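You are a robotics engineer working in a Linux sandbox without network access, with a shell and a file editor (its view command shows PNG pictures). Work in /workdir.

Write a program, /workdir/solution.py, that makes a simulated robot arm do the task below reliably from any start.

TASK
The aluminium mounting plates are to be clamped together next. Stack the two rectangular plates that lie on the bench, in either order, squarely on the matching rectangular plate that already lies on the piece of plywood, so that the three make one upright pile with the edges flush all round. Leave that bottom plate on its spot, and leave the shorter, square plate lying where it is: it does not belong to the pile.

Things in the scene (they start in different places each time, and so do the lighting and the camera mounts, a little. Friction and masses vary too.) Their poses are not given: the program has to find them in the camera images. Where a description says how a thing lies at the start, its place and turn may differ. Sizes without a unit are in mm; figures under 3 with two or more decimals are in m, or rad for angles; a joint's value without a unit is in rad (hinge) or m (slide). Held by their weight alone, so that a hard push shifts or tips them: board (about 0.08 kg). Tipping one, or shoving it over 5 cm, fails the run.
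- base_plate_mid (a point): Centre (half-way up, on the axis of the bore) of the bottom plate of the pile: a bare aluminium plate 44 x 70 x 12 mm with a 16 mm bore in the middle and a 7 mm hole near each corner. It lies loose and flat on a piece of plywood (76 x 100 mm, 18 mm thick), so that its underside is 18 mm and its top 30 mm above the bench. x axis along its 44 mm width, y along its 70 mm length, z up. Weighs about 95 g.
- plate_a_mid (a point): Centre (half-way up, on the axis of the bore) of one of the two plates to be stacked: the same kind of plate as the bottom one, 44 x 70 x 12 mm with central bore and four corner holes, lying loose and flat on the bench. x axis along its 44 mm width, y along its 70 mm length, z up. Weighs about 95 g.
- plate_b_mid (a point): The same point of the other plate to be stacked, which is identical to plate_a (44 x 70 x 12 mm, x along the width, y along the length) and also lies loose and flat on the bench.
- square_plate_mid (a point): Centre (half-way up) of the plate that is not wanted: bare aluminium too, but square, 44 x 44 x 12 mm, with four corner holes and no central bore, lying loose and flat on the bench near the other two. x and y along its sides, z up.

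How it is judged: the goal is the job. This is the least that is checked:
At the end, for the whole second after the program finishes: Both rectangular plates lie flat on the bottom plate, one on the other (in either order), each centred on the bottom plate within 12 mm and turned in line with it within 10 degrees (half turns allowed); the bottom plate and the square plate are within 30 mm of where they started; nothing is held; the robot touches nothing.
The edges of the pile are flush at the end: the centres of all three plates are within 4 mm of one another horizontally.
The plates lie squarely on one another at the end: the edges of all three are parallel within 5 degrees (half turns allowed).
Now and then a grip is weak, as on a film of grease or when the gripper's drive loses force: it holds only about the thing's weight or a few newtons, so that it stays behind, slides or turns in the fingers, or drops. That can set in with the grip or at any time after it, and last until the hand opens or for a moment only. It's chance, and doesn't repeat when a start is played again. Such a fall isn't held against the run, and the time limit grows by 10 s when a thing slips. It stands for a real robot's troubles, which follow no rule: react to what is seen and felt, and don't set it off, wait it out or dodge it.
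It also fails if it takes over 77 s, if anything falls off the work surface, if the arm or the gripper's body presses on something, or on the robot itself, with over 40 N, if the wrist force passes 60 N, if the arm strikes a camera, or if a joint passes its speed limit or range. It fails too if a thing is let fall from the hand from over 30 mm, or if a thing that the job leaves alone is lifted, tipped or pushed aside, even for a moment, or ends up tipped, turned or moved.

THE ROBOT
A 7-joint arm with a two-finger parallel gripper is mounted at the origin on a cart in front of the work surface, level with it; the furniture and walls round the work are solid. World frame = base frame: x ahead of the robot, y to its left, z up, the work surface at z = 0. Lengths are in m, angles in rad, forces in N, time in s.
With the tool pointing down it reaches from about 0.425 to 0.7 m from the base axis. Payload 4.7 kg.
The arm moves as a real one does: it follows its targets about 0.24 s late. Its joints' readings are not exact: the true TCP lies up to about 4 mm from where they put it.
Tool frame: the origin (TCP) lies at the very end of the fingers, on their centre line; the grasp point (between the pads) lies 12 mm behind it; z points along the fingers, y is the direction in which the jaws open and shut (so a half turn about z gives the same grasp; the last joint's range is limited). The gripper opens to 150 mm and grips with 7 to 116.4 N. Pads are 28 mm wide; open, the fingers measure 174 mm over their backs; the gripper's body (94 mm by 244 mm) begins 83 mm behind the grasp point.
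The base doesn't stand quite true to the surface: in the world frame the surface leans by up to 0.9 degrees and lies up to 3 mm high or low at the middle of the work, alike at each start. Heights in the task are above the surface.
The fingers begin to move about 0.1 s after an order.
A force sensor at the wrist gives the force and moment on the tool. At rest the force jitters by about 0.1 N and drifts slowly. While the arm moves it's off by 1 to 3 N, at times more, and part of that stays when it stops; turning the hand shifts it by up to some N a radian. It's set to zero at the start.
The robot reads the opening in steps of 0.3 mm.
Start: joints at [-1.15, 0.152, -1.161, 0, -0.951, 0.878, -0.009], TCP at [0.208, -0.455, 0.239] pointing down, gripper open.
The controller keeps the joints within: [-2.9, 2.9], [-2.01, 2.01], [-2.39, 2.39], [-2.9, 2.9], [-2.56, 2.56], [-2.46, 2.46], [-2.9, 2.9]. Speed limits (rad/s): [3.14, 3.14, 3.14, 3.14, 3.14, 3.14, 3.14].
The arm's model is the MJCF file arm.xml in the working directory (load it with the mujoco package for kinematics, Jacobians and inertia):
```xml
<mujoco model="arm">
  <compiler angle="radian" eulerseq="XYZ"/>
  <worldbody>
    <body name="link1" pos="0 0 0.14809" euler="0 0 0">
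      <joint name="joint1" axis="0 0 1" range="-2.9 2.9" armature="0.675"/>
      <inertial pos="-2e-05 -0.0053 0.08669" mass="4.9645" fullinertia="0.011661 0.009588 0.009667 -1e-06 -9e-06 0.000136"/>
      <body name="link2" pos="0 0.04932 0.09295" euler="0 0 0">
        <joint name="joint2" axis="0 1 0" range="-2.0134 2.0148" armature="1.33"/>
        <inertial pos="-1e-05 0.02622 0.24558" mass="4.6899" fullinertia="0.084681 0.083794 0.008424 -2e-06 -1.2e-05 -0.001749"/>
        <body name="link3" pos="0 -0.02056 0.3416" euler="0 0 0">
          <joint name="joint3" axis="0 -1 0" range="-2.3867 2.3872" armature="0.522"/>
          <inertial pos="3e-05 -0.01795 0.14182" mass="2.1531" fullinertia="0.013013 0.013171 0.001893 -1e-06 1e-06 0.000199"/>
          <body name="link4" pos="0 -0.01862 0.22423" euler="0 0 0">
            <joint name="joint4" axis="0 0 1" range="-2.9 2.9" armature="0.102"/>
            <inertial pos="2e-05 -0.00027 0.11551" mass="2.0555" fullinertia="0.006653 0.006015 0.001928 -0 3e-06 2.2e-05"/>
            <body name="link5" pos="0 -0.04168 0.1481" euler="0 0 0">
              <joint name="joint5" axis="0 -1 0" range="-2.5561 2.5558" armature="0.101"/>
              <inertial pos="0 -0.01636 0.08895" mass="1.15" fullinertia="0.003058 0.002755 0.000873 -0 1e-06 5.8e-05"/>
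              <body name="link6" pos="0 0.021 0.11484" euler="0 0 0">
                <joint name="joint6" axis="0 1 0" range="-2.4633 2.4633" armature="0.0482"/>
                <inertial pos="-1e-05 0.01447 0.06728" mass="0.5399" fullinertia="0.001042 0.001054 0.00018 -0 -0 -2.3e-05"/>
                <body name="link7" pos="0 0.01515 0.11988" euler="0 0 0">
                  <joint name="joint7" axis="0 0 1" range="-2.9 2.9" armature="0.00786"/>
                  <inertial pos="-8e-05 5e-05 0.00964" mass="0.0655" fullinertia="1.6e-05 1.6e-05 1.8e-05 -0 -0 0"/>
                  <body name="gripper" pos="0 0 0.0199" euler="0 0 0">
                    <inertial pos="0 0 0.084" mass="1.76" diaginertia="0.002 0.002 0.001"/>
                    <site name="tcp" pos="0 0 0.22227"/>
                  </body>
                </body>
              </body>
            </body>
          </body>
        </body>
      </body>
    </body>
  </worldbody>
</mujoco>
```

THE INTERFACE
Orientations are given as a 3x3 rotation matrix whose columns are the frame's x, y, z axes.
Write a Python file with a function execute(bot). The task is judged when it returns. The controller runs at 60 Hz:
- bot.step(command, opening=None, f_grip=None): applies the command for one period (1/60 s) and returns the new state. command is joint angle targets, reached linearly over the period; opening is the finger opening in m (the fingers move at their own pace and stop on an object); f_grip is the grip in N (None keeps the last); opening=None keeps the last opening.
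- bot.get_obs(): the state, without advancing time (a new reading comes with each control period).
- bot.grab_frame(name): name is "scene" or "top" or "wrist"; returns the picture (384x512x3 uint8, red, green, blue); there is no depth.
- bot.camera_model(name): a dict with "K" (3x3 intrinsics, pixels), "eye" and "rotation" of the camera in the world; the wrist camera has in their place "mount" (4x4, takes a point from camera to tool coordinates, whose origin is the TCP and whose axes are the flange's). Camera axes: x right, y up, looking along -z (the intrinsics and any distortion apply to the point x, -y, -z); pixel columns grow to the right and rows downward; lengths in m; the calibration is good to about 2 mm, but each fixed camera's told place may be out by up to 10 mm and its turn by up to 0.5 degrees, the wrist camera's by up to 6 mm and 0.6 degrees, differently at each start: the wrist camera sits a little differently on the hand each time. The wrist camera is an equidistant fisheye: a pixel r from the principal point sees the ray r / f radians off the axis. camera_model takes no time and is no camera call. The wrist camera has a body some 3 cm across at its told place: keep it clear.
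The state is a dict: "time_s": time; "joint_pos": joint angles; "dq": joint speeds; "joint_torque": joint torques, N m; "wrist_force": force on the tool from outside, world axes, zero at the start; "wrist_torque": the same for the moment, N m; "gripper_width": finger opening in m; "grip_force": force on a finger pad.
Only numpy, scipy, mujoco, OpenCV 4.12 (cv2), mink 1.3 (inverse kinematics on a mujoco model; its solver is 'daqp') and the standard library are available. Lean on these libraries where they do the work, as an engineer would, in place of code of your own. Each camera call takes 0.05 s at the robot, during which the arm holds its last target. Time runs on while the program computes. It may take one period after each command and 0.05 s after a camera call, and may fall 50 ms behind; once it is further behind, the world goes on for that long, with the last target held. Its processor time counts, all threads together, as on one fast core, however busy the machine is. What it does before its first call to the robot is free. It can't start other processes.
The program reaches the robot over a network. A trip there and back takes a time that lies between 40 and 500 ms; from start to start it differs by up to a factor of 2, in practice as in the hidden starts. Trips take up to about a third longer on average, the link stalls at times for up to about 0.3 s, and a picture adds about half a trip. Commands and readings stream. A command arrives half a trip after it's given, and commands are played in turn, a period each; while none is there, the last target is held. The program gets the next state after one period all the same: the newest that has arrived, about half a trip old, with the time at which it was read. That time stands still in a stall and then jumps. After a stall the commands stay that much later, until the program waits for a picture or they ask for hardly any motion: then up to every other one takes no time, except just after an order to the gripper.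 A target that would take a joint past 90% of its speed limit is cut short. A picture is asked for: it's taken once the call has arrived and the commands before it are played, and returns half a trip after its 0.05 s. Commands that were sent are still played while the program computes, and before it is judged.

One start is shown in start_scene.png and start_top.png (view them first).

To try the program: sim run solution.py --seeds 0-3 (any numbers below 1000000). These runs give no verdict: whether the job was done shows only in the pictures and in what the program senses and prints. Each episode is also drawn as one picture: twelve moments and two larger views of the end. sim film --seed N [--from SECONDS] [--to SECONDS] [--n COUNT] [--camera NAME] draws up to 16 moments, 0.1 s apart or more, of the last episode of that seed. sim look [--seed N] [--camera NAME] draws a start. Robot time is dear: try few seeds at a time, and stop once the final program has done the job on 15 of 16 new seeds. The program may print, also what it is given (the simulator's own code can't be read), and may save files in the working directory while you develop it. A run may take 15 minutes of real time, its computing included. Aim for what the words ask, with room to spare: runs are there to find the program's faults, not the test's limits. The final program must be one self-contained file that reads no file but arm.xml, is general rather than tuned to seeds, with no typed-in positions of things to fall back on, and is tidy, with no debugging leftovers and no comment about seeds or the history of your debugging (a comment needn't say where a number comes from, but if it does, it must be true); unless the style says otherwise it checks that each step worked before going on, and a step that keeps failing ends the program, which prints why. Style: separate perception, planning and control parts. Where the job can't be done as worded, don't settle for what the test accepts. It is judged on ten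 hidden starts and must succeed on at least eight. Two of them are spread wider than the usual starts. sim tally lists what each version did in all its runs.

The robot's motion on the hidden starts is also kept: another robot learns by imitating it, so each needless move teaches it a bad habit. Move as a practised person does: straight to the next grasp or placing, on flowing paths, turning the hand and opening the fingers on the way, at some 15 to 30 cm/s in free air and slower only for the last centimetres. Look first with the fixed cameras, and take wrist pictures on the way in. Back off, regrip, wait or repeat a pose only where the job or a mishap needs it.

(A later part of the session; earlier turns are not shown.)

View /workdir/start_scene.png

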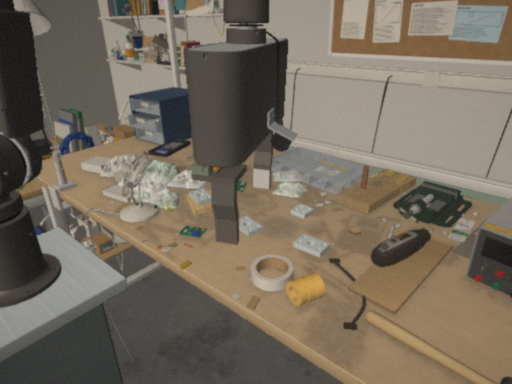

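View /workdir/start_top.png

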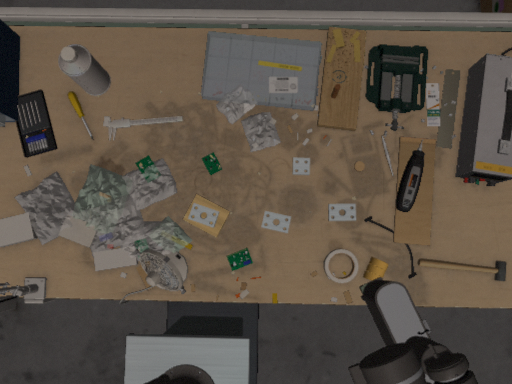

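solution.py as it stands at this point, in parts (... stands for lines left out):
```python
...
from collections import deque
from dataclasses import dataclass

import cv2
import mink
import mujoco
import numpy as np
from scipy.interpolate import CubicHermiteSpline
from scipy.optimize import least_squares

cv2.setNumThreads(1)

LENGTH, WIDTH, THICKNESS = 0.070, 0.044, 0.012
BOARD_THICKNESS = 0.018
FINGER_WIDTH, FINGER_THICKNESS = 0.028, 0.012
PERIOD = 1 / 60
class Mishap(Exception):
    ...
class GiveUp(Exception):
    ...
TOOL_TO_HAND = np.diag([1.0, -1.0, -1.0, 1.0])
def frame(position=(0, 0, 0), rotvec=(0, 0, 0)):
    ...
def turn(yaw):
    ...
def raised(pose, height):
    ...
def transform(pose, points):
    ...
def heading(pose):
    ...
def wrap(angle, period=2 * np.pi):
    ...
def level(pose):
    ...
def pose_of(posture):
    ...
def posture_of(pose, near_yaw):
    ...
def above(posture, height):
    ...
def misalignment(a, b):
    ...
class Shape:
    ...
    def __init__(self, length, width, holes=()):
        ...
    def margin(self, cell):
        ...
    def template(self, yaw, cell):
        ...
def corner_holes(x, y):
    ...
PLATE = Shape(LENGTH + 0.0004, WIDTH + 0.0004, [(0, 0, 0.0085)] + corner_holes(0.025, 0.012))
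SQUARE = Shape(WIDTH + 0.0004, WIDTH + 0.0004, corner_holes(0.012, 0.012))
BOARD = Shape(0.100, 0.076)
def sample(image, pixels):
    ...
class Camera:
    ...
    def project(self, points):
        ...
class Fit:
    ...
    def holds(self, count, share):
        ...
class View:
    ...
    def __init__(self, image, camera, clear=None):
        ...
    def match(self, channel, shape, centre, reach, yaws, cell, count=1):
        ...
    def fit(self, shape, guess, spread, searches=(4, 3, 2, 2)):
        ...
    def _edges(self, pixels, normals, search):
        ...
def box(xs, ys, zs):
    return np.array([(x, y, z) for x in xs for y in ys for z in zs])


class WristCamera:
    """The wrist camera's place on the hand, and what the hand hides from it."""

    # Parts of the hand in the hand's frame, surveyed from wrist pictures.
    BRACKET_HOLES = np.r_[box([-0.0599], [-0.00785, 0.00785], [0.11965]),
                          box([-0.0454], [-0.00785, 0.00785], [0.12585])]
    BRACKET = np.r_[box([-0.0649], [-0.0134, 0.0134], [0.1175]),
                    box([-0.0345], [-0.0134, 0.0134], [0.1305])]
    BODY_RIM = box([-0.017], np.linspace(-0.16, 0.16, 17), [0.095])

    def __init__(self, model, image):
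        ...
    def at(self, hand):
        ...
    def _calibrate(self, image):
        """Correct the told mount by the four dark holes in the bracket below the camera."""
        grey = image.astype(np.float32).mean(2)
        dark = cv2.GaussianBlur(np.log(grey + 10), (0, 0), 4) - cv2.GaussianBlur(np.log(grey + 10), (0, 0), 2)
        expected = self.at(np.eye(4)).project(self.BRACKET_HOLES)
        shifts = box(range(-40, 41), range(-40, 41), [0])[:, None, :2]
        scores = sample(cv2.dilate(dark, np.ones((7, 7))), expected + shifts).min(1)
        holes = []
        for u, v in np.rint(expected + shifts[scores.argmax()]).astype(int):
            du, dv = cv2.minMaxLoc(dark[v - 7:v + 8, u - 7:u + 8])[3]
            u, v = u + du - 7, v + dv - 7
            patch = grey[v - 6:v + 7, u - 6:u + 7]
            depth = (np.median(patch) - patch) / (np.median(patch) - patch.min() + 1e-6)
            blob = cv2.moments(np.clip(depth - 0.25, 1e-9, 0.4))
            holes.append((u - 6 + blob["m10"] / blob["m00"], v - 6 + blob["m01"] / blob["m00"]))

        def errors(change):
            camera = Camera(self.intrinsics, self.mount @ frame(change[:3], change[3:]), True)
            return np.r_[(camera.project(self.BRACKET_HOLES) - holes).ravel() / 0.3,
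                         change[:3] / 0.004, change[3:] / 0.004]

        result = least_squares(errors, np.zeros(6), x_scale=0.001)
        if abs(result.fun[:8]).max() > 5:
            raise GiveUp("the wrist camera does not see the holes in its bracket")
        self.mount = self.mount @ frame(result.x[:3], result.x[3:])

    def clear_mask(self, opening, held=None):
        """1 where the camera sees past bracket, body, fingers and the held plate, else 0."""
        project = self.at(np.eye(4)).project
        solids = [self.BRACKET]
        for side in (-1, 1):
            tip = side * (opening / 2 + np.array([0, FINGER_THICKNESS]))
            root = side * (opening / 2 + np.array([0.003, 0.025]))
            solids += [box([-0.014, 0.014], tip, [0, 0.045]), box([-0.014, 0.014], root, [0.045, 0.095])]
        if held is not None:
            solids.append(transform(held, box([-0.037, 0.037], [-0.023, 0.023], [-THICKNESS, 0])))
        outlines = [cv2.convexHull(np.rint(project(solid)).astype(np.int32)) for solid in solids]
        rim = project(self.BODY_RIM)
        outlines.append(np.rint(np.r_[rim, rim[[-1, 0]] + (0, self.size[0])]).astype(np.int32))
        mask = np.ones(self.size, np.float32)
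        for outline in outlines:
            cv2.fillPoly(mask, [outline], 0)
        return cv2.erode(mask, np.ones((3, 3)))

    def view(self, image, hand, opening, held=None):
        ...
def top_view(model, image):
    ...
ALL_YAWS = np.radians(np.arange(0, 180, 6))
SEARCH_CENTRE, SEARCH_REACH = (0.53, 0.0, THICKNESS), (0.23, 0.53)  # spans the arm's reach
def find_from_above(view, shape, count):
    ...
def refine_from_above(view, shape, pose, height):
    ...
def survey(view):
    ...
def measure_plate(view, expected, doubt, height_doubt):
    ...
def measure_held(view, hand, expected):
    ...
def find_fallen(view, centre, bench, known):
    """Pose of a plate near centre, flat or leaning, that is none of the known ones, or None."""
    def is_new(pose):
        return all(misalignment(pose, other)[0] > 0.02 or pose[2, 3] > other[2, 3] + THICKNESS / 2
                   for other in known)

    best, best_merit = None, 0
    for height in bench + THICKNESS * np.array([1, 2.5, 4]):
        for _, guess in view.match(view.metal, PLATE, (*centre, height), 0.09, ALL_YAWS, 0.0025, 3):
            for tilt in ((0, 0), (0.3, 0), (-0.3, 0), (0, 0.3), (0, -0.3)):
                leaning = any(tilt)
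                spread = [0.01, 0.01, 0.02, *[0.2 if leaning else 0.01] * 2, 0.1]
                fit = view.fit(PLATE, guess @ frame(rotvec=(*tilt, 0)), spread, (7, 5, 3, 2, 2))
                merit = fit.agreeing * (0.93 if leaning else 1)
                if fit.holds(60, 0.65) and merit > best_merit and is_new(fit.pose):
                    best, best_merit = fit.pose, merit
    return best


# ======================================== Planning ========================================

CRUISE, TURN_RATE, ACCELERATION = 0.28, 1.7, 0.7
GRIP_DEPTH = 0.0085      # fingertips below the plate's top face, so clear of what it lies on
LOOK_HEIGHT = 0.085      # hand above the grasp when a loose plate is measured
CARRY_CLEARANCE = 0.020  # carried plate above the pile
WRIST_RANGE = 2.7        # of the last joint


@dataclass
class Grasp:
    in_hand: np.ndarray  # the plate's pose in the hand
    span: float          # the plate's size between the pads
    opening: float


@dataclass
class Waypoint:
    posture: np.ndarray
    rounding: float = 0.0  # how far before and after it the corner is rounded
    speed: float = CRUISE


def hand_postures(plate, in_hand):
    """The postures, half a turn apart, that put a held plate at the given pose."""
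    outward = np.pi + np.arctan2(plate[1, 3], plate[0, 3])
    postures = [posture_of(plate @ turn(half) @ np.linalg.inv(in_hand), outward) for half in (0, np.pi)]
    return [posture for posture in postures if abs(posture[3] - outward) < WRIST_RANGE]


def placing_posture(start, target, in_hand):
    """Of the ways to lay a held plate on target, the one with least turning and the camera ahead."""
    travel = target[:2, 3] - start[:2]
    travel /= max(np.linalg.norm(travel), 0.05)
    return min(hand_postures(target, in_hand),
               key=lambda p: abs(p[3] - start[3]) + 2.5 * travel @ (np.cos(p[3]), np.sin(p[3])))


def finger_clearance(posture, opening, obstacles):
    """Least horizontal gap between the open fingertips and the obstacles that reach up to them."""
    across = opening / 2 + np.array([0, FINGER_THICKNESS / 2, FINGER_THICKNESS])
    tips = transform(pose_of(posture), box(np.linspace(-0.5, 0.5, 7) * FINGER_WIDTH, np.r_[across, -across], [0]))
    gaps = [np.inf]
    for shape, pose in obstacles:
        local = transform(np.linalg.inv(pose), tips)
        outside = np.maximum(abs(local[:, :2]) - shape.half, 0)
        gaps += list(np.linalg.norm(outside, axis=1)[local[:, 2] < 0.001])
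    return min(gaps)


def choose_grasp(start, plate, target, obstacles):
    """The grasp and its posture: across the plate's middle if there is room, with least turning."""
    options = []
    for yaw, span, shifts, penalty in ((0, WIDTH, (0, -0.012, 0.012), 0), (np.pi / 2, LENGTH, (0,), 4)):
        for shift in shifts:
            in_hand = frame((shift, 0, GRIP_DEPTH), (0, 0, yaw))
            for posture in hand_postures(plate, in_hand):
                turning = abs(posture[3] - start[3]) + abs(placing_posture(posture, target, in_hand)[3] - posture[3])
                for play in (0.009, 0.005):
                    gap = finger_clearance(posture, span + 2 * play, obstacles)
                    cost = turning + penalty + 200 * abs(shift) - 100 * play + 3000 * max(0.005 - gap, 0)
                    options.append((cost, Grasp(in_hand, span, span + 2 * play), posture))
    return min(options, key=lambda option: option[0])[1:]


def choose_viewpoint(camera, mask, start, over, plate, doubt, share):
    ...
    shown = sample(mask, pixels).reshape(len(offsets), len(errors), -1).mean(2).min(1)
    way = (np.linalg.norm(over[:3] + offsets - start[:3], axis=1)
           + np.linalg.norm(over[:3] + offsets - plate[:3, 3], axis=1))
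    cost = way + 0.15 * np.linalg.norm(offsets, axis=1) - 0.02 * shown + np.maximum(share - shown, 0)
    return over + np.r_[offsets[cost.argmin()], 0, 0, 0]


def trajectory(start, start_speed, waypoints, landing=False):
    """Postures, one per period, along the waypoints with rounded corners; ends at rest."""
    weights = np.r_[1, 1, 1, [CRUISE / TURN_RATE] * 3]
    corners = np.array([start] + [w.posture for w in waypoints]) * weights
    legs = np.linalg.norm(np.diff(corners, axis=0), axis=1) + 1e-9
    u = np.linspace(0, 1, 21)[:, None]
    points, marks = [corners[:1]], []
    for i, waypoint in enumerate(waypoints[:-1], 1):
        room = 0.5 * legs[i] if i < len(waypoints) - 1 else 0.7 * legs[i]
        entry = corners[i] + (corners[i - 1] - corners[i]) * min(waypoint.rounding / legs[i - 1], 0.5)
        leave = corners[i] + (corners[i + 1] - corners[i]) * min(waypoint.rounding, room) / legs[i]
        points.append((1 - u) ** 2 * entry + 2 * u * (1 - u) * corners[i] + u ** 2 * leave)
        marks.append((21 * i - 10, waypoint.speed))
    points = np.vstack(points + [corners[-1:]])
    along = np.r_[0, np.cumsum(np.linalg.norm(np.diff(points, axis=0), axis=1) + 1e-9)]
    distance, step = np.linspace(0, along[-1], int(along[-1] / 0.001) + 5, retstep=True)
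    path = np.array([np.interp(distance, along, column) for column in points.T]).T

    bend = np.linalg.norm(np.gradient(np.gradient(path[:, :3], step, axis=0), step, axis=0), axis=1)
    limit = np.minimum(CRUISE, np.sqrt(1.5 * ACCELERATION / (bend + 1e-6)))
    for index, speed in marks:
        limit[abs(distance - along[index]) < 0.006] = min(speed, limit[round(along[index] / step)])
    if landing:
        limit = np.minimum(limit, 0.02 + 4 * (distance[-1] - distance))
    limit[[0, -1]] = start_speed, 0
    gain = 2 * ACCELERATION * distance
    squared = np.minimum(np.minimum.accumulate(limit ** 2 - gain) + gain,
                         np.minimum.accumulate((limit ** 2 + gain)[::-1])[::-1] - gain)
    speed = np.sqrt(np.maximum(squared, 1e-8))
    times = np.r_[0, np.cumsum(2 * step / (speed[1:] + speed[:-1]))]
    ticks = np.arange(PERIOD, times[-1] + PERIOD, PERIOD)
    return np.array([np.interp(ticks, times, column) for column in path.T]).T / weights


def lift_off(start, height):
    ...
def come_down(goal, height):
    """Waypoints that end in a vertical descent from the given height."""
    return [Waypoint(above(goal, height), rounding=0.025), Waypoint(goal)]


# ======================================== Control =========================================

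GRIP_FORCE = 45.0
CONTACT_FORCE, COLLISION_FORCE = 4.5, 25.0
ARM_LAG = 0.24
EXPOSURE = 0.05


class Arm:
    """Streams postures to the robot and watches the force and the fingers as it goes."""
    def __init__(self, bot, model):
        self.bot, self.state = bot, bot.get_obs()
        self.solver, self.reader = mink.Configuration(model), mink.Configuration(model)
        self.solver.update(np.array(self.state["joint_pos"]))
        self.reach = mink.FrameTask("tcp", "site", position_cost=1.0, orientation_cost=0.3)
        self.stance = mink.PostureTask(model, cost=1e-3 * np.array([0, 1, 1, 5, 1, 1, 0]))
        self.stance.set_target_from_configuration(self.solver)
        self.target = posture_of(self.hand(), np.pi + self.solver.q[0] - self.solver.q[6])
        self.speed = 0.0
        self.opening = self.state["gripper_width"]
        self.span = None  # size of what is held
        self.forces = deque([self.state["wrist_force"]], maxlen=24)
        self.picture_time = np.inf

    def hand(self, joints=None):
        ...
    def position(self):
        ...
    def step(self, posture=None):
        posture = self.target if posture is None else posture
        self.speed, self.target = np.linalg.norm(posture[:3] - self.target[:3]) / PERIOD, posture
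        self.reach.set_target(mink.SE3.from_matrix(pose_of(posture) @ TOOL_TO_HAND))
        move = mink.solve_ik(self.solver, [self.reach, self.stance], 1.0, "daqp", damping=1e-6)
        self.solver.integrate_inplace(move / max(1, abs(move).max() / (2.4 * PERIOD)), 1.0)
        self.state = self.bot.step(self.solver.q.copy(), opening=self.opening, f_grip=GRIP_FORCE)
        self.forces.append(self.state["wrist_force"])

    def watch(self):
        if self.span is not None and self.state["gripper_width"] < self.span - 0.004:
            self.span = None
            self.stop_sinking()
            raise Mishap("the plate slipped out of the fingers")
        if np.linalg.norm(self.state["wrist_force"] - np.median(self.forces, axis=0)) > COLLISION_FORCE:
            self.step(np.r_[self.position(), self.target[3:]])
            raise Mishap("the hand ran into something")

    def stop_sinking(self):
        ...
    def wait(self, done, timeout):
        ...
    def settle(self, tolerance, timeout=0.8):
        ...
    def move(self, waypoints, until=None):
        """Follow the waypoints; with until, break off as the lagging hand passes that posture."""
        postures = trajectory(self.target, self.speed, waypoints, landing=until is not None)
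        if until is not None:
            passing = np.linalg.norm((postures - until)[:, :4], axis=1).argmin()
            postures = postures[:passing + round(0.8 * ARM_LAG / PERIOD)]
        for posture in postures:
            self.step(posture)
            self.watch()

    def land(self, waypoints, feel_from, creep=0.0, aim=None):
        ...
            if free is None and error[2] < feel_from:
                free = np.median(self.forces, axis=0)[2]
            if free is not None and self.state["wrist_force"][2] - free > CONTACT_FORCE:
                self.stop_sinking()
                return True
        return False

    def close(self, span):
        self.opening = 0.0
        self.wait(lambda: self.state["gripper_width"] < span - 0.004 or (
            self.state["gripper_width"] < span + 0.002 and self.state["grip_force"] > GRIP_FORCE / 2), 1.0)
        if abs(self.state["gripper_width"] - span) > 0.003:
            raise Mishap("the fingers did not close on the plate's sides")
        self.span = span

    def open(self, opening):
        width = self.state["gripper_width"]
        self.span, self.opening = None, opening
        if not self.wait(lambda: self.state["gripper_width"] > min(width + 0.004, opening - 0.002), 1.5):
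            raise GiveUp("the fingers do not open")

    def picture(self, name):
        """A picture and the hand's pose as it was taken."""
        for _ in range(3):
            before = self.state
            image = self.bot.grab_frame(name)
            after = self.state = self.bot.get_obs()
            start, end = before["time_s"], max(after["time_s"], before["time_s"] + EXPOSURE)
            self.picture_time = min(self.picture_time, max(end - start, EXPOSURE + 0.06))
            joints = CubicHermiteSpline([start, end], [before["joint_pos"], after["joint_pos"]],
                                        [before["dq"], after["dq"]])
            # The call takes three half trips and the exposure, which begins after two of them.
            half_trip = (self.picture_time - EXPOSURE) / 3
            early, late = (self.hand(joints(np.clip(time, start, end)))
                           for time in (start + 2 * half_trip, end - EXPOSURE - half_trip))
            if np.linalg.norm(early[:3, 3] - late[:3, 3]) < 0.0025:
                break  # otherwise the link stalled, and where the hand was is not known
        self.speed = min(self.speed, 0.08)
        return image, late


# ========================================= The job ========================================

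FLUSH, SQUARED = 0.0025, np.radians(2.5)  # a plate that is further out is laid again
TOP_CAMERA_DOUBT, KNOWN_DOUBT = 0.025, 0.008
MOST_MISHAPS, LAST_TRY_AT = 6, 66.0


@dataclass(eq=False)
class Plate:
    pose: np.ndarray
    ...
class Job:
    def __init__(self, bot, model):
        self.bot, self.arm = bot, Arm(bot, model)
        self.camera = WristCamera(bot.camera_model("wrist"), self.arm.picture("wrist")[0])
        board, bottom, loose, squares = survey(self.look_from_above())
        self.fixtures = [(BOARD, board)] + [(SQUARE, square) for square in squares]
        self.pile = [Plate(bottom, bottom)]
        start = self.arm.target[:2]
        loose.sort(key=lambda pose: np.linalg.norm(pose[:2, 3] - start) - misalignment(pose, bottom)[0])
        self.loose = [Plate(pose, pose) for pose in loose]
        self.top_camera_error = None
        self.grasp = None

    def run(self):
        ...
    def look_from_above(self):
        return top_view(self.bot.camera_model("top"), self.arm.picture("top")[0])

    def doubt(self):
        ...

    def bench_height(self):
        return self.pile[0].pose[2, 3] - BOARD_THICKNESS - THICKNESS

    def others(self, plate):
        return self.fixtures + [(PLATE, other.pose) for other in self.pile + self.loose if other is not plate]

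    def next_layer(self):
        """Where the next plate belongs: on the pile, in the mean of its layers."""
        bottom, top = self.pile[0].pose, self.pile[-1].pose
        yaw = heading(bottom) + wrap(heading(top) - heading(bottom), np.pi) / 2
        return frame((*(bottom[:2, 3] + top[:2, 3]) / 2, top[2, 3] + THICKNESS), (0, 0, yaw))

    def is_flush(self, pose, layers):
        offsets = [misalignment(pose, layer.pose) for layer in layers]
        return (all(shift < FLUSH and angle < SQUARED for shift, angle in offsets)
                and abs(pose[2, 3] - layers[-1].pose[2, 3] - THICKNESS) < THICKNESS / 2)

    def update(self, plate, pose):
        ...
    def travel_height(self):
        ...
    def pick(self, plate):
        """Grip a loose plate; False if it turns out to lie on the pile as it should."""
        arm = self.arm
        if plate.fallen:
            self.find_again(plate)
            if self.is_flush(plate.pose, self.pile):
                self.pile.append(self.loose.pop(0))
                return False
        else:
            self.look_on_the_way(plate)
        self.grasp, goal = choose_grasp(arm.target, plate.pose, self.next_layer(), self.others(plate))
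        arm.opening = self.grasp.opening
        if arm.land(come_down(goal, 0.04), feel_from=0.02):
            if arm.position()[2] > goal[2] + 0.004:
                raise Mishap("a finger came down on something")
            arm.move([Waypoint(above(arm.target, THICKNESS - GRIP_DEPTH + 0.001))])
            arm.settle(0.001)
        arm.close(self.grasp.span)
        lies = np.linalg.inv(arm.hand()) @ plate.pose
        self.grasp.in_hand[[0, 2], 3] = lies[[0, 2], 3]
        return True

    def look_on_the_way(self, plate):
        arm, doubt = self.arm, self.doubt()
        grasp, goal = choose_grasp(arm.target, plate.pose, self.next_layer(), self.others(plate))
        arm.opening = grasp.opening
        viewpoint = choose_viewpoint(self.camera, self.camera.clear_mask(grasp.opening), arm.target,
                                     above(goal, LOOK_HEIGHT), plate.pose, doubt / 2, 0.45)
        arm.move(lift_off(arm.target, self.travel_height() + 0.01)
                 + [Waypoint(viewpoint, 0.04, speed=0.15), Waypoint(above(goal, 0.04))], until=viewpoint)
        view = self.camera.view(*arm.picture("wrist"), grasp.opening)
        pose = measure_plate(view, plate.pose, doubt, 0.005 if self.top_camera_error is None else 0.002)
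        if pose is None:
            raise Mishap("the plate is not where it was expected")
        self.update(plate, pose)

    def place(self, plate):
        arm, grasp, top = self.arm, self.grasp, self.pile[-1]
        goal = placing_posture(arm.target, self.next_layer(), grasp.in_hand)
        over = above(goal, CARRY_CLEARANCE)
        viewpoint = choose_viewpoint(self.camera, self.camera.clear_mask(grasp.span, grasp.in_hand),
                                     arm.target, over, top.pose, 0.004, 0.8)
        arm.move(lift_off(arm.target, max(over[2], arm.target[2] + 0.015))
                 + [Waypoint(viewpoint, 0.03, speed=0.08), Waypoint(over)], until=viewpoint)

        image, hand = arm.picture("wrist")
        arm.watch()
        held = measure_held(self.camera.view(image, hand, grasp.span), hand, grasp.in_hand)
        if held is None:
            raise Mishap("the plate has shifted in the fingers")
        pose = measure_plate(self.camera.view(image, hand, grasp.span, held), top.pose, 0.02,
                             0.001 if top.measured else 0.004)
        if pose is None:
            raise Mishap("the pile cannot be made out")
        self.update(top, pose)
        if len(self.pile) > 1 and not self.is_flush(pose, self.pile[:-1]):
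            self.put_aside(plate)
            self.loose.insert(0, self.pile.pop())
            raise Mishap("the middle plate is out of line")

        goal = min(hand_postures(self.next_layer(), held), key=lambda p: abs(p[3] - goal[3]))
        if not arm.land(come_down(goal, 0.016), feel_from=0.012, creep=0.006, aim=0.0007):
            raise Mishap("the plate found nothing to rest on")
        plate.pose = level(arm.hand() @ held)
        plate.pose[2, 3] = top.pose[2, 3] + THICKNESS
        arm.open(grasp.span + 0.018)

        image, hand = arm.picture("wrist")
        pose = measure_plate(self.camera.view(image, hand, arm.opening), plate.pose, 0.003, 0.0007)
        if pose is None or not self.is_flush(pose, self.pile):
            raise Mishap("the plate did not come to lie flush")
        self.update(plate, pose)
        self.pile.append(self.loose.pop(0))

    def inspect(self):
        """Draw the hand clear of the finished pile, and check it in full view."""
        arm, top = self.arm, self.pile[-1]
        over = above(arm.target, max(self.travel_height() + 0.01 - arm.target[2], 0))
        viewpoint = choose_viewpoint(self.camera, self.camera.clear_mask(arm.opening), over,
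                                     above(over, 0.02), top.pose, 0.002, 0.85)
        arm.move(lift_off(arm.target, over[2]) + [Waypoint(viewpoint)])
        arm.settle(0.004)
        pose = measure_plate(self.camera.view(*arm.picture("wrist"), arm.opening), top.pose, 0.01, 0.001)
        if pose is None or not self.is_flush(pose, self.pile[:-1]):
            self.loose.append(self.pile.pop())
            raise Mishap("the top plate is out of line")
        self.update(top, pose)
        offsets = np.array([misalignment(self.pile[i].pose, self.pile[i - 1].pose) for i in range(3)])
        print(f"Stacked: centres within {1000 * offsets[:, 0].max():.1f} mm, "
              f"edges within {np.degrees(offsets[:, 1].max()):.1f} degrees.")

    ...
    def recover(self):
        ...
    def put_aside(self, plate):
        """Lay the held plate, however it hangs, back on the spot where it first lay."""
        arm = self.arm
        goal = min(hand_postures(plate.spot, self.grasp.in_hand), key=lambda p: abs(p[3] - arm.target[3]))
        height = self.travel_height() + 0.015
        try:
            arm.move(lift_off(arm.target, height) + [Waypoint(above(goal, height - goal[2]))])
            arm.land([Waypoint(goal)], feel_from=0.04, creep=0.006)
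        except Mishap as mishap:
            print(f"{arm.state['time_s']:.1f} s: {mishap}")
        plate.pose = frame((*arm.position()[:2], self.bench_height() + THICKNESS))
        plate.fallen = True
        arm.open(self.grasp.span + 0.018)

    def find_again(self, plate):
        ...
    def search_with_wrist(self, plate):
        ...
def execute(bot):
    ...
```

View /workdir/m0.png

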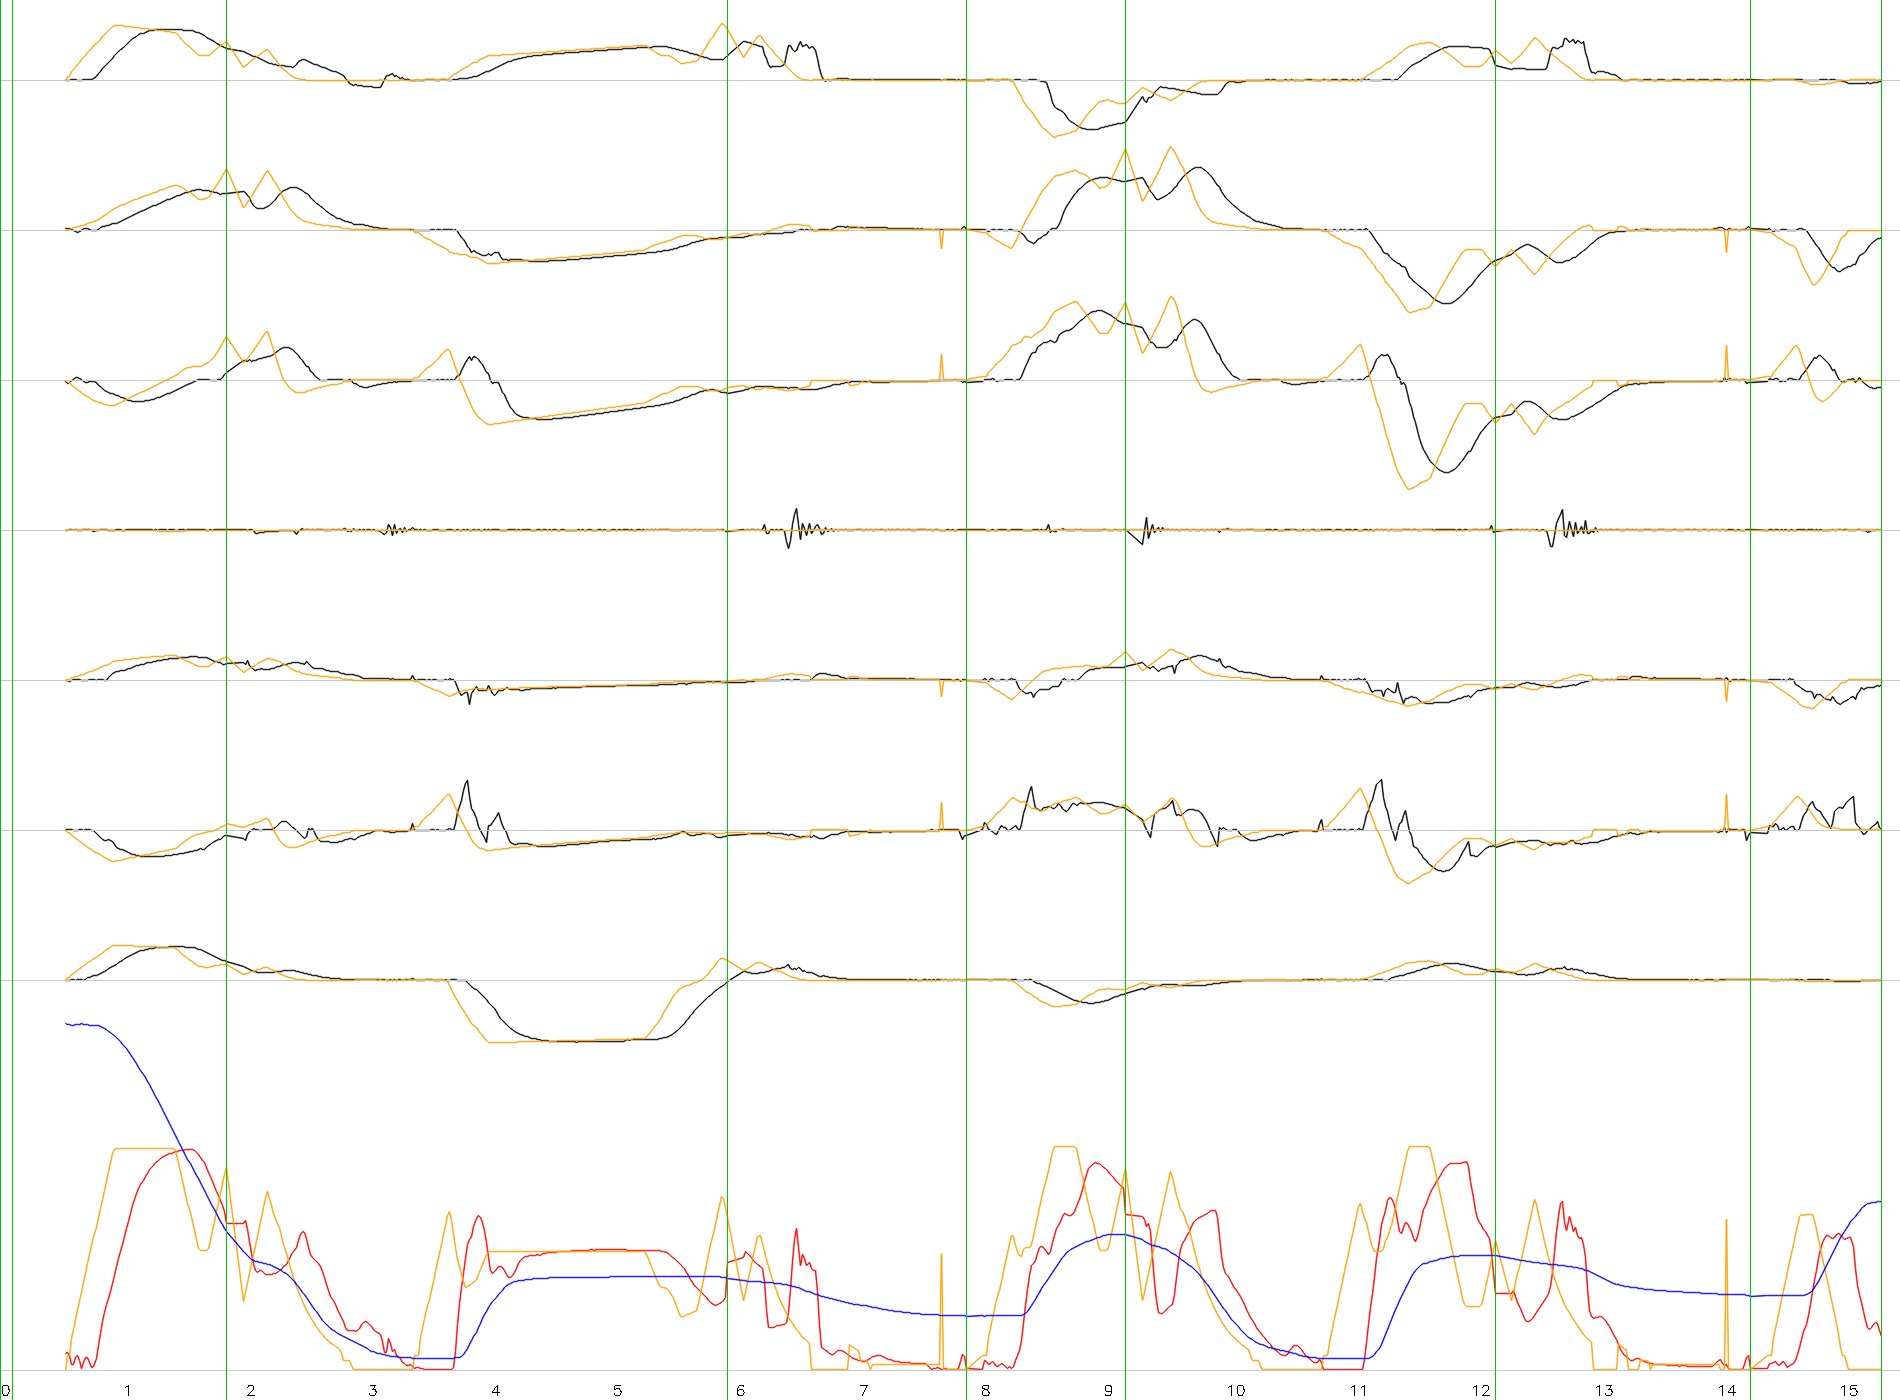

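```bash
cd /workdir; cat > dev/ed1.py <<'E'
import re
s=open('solution.py').read()
def rep(a,b):
    global s
    assert s.count(a)==1,(s.count(a),a)
    s=s.replace(a,b)
def block(start,end,new):
    global s
    i=s.index(start);j=s.index(end,i);s=s[:i]+new+s[j:]
rep("from scipy.interpolate import CubicHermiteSpline","from scipy.interpolate import CubicSpline")
rep('''        dark = cv2.GaussianBlur(np.log(grey + 10), (0, 0), 4) - cv2.GaussianBlur(np.log(grey + 10), (0, 0), 2)
''','''        shade = np.log(grey + 10)
        dark = cv2.GaussianBlur(shade, (0, 0), 4) - cv2.GaussianBlur(shade, (0, 0), 2)
''')
block("        for side in (-1, 1):\n            tip =","        if held is not None:",'''        for side in (-1, 1):
            for across, heights in self.FINGER:
                solids.append(box([-0.015, 0.015], side * (opening / 2 + np.array(across)), heights))
''')
rep('''17), [0.095])
''','''17), [0.095])
    FINGER = (((0, 0.012), (0, 0.045)), ((0.003, 0.025), (0.045, 0.08)), ((0.003, 0.07), (0.08, 0.095)))
''')
rep("0.28, 1.7, 0.7","0.28, 2.1, 0.7")
rep("GRIP_DEPTH = 0.0085 ","GRIP_DEPTH = 0.009  ")
rep("WRIST_RANGE = 2.7        # of the last joint","WRIST_RANGE = 2.5        # turns of the last joint beyond this are avoided")
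rep("    speed: float = CRUISE\n","    speed: float = CRUISE  # not exceeded from here on\n")
block("def hand_postures(","def finger_clearance",'''def wrist_turn(posture):
    return posture[3] - np.pi - np.arctan2(posture[1], posture[0])


def turning(start, end):
    """Cost of turning the hand from one posture to another."""
    return abs(end[3] - start[3]) + 30 * max(abs(wrist_turn(end)) - WRIST_RANGE, 0)


def hand_postures(plate, in_hand):
    """The two postures, half a turn apart, that put a held plate at the given pose."""
    untwisted = np.pi + np.arctan2(plate[1, 3], plate[0, 3])
    return [posture_of(plate @ turn(half) @ np.linalg.inv(in_hand), untwisted) for half in (0, np.pi)]


def nearest_posture(start, plate, in_hand):
    return min(hand_postures(plate, in_hand), key=lambda posture: turning(start, posture))


def placing_posture(start, target, in_hand):
    """Of the ways to lay a held plate on target, one with little turning and the camera ahead."""
    travel = target[:2, 3] - start[:2]
    travel /= max(np.linalg.norm(travel), 0.05)
    return min(hand_postures(target, in_hand),
               key=lambda p: turning(start, p) + 2.5 * travel @ (np.cos(p[3]), np.sin(p[3])))


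''')
rep('''    tips = transform(pose_of(posture), box(np.linspace(-0.5, 0.5, 7) * FINGER_WIDTH, np.r_[across, -across], [0]))
''','''    along = np.linspace(-0.5, 0.5, 7) * FINGER_WIDTH
    tips = transform(pose_of(posture), box(along, np.r_[across, -across], [0]))
''')
block("                turning = abs(","                    options.append",'''                turns = turning(start, posture) + turning(posture, placing_posture(posture, target, in_hand))
                for play in (0.012, 0.009, 0.007, 0.005):
                    gap = finger_clearance(posture, span + 2 * play, obstacles)
                    tightness = 200 * (0.012 - play) + 600 * max(0.009 - gap, 0)
                    cost = turns + penalty + 100 * abs(shift) + tightness
''')
rep("def trajectory(start, start_speed, waypoints, landing=False):","def trajectory(start, waypoints, start_speed=0.0, cruise=CRUISE, landing=False):")
rep("np.minimum(CRUISE, np.sqrt(1.5","np.minimum(cruise, np.sqrt(1.5")
rep("        limit[abs(distance - along[index]) < 0.006] = min(speed, limit[round(along[index] / step)])\n",
    "        limit = np.minimum(limit, speed + 3 * np.maximum(along[index] - distance, 0))\n")
rep("0.02 + 4 * (distance[-1]","0.02 + 3.5 * (distance[-1]")
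rep("CONTACT_FORCE, COLLISION_FORCE = 4.5, 25.0","LIGHT_TOUCH, TOUCH, COLLISION = 1.7, 4.5, 25.0  # rises in the wrist force")
rep('''        self.forces = deque([self.state["wrist_force"]], maxlen=24)
        self.picture_time = np.inf
''','''        self.history = deque([self.state], maxlen=24)
        self.picture_times = []
''')
rep("(2.4 * PERIOD)","(2.6 * PERIOD)")
rep('''        self.forces.append(self.state["wrist_force"])

''','''        self.history.append(self.state)

    def push(self):
        """How much the wrist force has just changed."""
        forces = np.array([state["wrist_force"] for state in self.history])
        return forces[-2:].mean(0) - np.median(forces, axis=0)

''')
rep('''np.linalg.norm(self.state["wrist_force"] - np.median(self.forces, axis=0)) > COLLISION_FORCE''',"np.linalg.norm(self.push()) > COLLISION")
rep("trajectory(self.target, self.speed, waypoints, landing=until is not None)","trajectory(self.target, waypoints, self.speed)")
block("    def land(","    def close(",'''    def land(self, waypoints, cruise, feel_from, sink=0.0, aim=np.inf):
        """Follow waypoints that end going down, and stop at a touch; says whether there was one.

        A touch is felt for from feel_from above the end.  With sink, a touch is expected: the
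        descent goes on slowly by that much, and near the end the lightest touch counts.  The
        last millimetres wait a little until the hand is within aim of the spot.
        """
        postures = list(trajectory(self.target, waypoints, self.speed, cruise, landing=True))
        goal = postures[-1]
        postures += [above(goal, -depth) for depth in np.arange(0, sink, 0.012 * PERIOD)]
        postures += [postures[-1]] * round(ARM_LAG / PERIOD)
        patience = round(0.7 / PERIOD)
        while postures:
            error = self.position() - goal[:3]
            if patience and postures[0][2] < goal[2] + 0.002 and np.hypot(*error[:2]) > aim:
                patience -= 1
                self.step()
            else:
                self.step(postures.pop(0))
            self.watch()
            if error[2] < feel_from and self.push()[2] > (LIGHT_TOUCH if sink and error[2] < 0.003 else TOUCH):
                self.stop_sinking()
                return True
        return False

''')
block("    def picture(","\n\n# ====",'''    def picture(self, name):
        image = self.bot.grab_frame(name)
        self.state = self.bot.get_obs()
        self.picture_times.append(self.state["time_s"] - self.history[-1]["time_s"])
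        self.history.append(self.state)
        self.speed /= 2
        return image

    def wrist_picture(self):
        """A wrist picture and the hand's pose as it was taken, which may be in motion."""
        for _ in range(3):
            asked = self.state["time_s"]
            image = self.picture("wrist")
            readings = {state["time_s"]: state["joint_pos"] for state in self.history}
            times = sorted(readings)
            times = times[:-2][-5:][:1] + times[-2:]
            joints = CubicSpline(times, [readings[time] for time in times])
            # The call takes three half trips and the exposure, which begins after two of them.
            half_trip = (min(self.picture_times[1:]) - EXPOSURE) / 3
            early, late = asked + 2 * half_trip, times[-1] - EXPOSURE - half_trip
            poses = [self.hand(joints(time)) for time in (early, late)]
            if late - early < 0.03 or np.linalg.norm((poses[0] - poses[1])[:3, 3]) < 0.0015:
                break  # otherwise the link stalled, and where the hand was is not known
        return image, self.hand(joints((early + late) / 2 - PERIOD / 4))
''')
s=s.replace('arm.picture("wrist"), ','arm.wrist_picture(), ').replace('= arm.picture("wrist")','= arm.wrist_picture()')
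rep('self.arm.picture("wrist")[0]','self.arm.picture("wrist")');rep('self.arm.picture("top")[0]','self.arm.picture("top")')
block("    def next_layer","    def is_flush",'''    def next_layer(self):
        """Where the next plate belongs: on the pile, in line with the bottom plate."""
        bottom, top = self.pile[0].pose, self.pile[-1].pose
        return raised(bottom, top[2, 3] - bottom[2, 3] + THICKNESS)

''')
rep("come_down(goal, 0.04), feel_from=0.02)","come_down(goal, 0.04), cruise=0.16, feel_from=0.02)")
rep("0.04, speed=0.15)","0.04, speed=0.12)");rep("0.03, speed=0.08)","0.03, speed=0.05)")
rep("top.pose, 0.004, 0.8)","top.pose, 0.004, 0.7)")
block("        goal = min(hand_postures(self.next_layer(), held)","        plate.pose = level(arm.hand() @ held)",'''        goal = nearest_posture(goal, self.next_layer(), held)
        arm.land(come_down(goal, 0.016), cruise=0.10, feel_from=0.012, sink=0.004, aim=0.001)
''')
rep("        goal = min(hand_postures(plate.spot, self.grasp.in_hand), key=lambda p: abs(p[3] - arm.target[3]))\n","        goal = nearest_posture(arm.target, plate.spot, self.grasp.in_hand)\n")
rep("[Waypoint(goal)], feel_from=0.04, creep=0.006)","[Waypoint(goal)], cruise=0.03, feel_from=0.04, sink=0.004)")
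open('solution.py','w').write(s)
E
python dev/ed1.py; cat solution.py dev/tail.py > devrun.py; sim run devrun.py --seeds 3-5
```

```text
seed 3: ran (18.91 s, 0.28 s of it while the program computed)
  peaks (forces smoothed over 0.04 s; joint_speed as a share of its limit): {'wrist_N': 11.46, 'joint_speed': 0.46}
  printed:
       mount [-78.3  20.7 201.3] [ -78.8  -22.2 -202.4] [297.3 256.3 189.5]
       1.9 measure_plate [ 462.5 -404.2   19.1] d=[2.9 9.4 7.1] -0.3 137 139
       3.3 land False [-1.2 -1.7  2.5]
       6.3 measure_held [ 1.3 -0.9  8.1] d=[ 0.5 -0.9 -0.5] -0.4 49 49
       6.3 measure_plate [462.7 -69.5  36.2] d=[-2.4 -0.  -0.9] -0.8 170 170
       8.0 land True [ 0.2 -0.  -0.8]
       8.3 measure_plate [463.7 -69.3  47.3] d=[ 0.8  0.2 -0.8] -0.1 71 72
       9.6 measure_plate [ 450.1 -242.5   18.3] d=[-3.1  2.  -0.8] -0.7 79 79
       10.7 land False [-0.   0.1  1.9]
       12.5 measure_held [ 1.  -0.8  8.2] d=[ 1.1 -0.8 -0.5] 0.0 48 49
       12.5 measure_plate [463.7 -69.9  48. ] d=[ 0.1 -0.6  0.6] 0.2 166 167
       14.1 land True [ 0.  -0.1 -1.2]
       14.5 measure_plate [463.1 -69.3  59.5] d=[ 0.4  0.2 -0.5] 0.0 72 72
       15.6 measure_plate [462.6 -69.7  59.6] d=[-0.5 -0.4  0.1] 0.0 158 160
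    Stacked: centres within 1.1 mm, edges within 0.1 degrees.
       done at 15.6083
       TOPCHECK [ 0.6 -0.4] -0.0 square [np.float64(0.03547860148441305)]
       id 3865
seed 4: ran (37.13 s, 1.46 s of it while the program computed)
  peaks (forces smoothed over 0.04 s; joint_speed as a share of its limit): {'wrist_N': 37.15, 'joint_speed': 0.42}
  printed:
       mount [-77.4  21.2 208.2] [ -78.8  -22.2 -202.4] [297.3 256.3 189.5]
       2.9 measure_plate [ 572.8 -336.    14.5] d=[ 9.5 -5.7  2.5] 0.7 186 186
       4.2 land False [1.6 0.1 3.4]
       6.7 measure_held [-4.5 -0.4  8.6] d=[-1.1 -0.4  0.2] -0.0 48 51
       6.7 measure_plate [472.7  44.4  33.2] d=[-3.6  3.1  0.7] 0.3 168 168
    7.8 s: the hand ran into something
    8.1 s: the hand ran into something
       find_fallen (array([562.8,   2.3,  12.6]), np.float64(0.8704856651839622))
       11.7 land False [ 2.4 -0.   3.8]
       13.1 measure_held [ 0.4 -0.6  8.9] d=[ 0.3 -0.6  0.6] 0.2 44 44
       13.1 measure_plate [472.3  43.9  32.9] d=[-0.4 -0.5 -0.4] 0.3 129 129
       14.8 land True [20.7 12.7 11. ]
       15.2 measure_plate [497.1  56.8  44.6] d=[ 4.5  0.3 -0.2] -1.0 73 83
    15.2 s: the plate did not come to lie flush
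       find_fallen (array([554. ,  39.8,  11.8]), np.float64(0.42279071158106146))
       19.1 land False [ 0.1 -0.1  2.6]
       20.8 measure_held [ 0.6 -0.2  9.9] d=[ 0.5 -0.2  1.3] -0.1 54 64
       20.8 measure_plate [472.8  43.9  32.8] d=[ 0.5  0.  -0.1] 0.2 84 84
       22.3 land True [ 0.   0.3 -0.6]
       22.6 measure_plate [473.9  44.5  44.6] d=[ 1.1  0.2 -0.2] 0.0 84 84
       24.0 measure_plate [ 490.8 -120.6   16.7] d=[-1.4  2.   2.2] 0.6 185 186
       25.0 land True [-0.2  0.4  6.3]
    25.0 s: a finger came down on something
       find_fallen (array([ 491. , -119.7,   15.5]), np.float64(0.07887830152544198))
       27.8 land True [ 0.4 -0.1  7.7]
    27.8 s: a finger came down on something
       find_fallen (array([ 491.1, -119.9,   15.8]), np.float64(0.14542193097446834))
       30.6 land True [ 0.8 -0.1  7.4]
    30.6 s: a finger came down on something
       find_fallen (array([ 491. , -119.9,   16.1]), np.float64(0.3010909743209712))
       33.4 land True [0.5 0.1 7.2]
    33.4 s: a finger came down on something
    GIVEUP 6 tries failed, the last because a finger came down on something
       done at 33.8083
       TOPCHECK [-1.1 -3.6] 0.3 square [np.float64(0.038075824223074074)]
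       id 3696
seed 5: ran (51.2 s, 1.48 s of it while the program computed)
  peaks (forces smoothed over 0.04 s; joint_speed as a share of its limit): {'wrist_N': 29.09, 'joint_speed': 0.38}
  printed:
       mount [-74.5  19.6 206.1] [ -78.8  -22.2 -202.4] [297.3 256.3 189.5]
       2.8 measure_plate [ 594.5 -330.7   17. ] d=[3.4 1.8 5. ] -0.2 186 186
       4.0 land False [-0.8 -2.8  2.9]
       6.7 measure_held [-2.7 -0.6  8. ] d=[-0.5 -0.6 -0.5] 0.1 41 41
       6.7 measure_plate [488.7  58.5  34. ] d=[-3.8  1.2 -1. ] -0.2 164 166
       9.1 land False [10.7 -2.5  2.6]
       9.4 measure_plate [499.5  55.9  45.5] d=[ 0.4 -0.1 -0.5] 0.2 60 68
    9.4 s: the plate did not come to lie flush
       find_fallen (array([500.7,  56. ,  46.5]), np.float64(7.936037664261591))
       12.5 land False [1.3 2.2 3.1]
       13.8 measure_held [ 0.8 -1.1  8.3] d=[ 0.7 -1.1 -0.1] 0.7 27 33
       13.8 measure_plate [488.5  58.3  34. ] d=[-0.2 -0.2 -0. ] 0.2 96 96
       15.7 land True [ 8.8 -8.9  4. ]
       16.0 measure_plate [498.8  49.9  45.8] d=[ 1.7  0.5 -0.2] -0.7 60 65
    16.0 s: the plate did not come to lie flush
       find_fallen (array([499.5,  49.4,  44.7]), np.float64(0.21800673422829156))
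       19.0 land False [-1.1  1.7  2.3]
       20.3 measure_held [ 0.3 -0.5  8.4] d=[ 0.2 -0.5 -0.3] -0.0 26 37
       20.3 measure_plate [488.5  58.5  34.4] d=[-0.   0.2  0.4] -0.0 90 90
       22.2 land False [ 9.2 -9.   3.8]
       22.6 measure_plate [498.6  49.3  46.1] d=[ 1.1 -0.2 -0.2] -1.4 61 65
    22.6 s: the plate did not come to lie flush
       find_fallen (array([499.5,  48.7,  44.7]), np.float64(0.2485943359809619))
       25.6 land False [-0.9  2.2  2.2]
       26.9 measure_held [ 0.3 -0.6  8.4] d=[ 0.1 -0.6 -0.2] 0.0 27 37
       26.9 measure_plate [488.7  58.5  34.8] d=[ 0.2 -0.   0.4] 0.1 91 91
       28.9 land False [ 8.6 -9.8  3.6]
       29.2 measure_plate [497.7  49.   46.5] d=[ 0.6  0.3 -0.3] -0.4 60 64
    29.2 s: the plate did not come to lie flush
       find_fallen (array([498.4,  48.6,  45.1]), np.float64(0.34430615591593305))
       32.2 land False [-0.1  2.6  2.2]
       33.4 measure_held None 24 36
    33.4 s: the plate has shifted in the fingers
       37.9 land True [ 0.2  0.2 -1.1]
       find_fallen (array([ 594.2, -330.5,   15.7]), np.float64(0.4329732596905186))
       41.4 land False [ 0.7 -0.4  2.5]
       44.0 measure_held [-0.2 -0.7  8.7] d=[-0.3 -0.7  0.1] -0.1 38 38
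       44.0 measure_plate [488.9  58.3  34.3] d=[ 0.2 -0.1 -0.5] -0.1 157 164
       46.4 land False [10.2 -1.3  2.4]
       46.8 measure_plate [498.9  57.   46.1] d=[ 0.  -0.  -0.2] 0.2 55 62
    46.8 s: the plate did not come to lie flush
    GIVEUP 6 tries failed, the last because the plate did not come to lie flush
       done at 47.3
       TOPCHECK [-1.5 -2.8] -0.2 square [np.float64(0.04460003317226081)]
       id 4554
seed 3 drawn, picture: /workdir/pics/film_7_3.png
seed 4 drawn, picture: /workdir/pics/film_7_4.png
seed 5 drawn, picture: /workdir/pics/film_7_5.png
3 run
```

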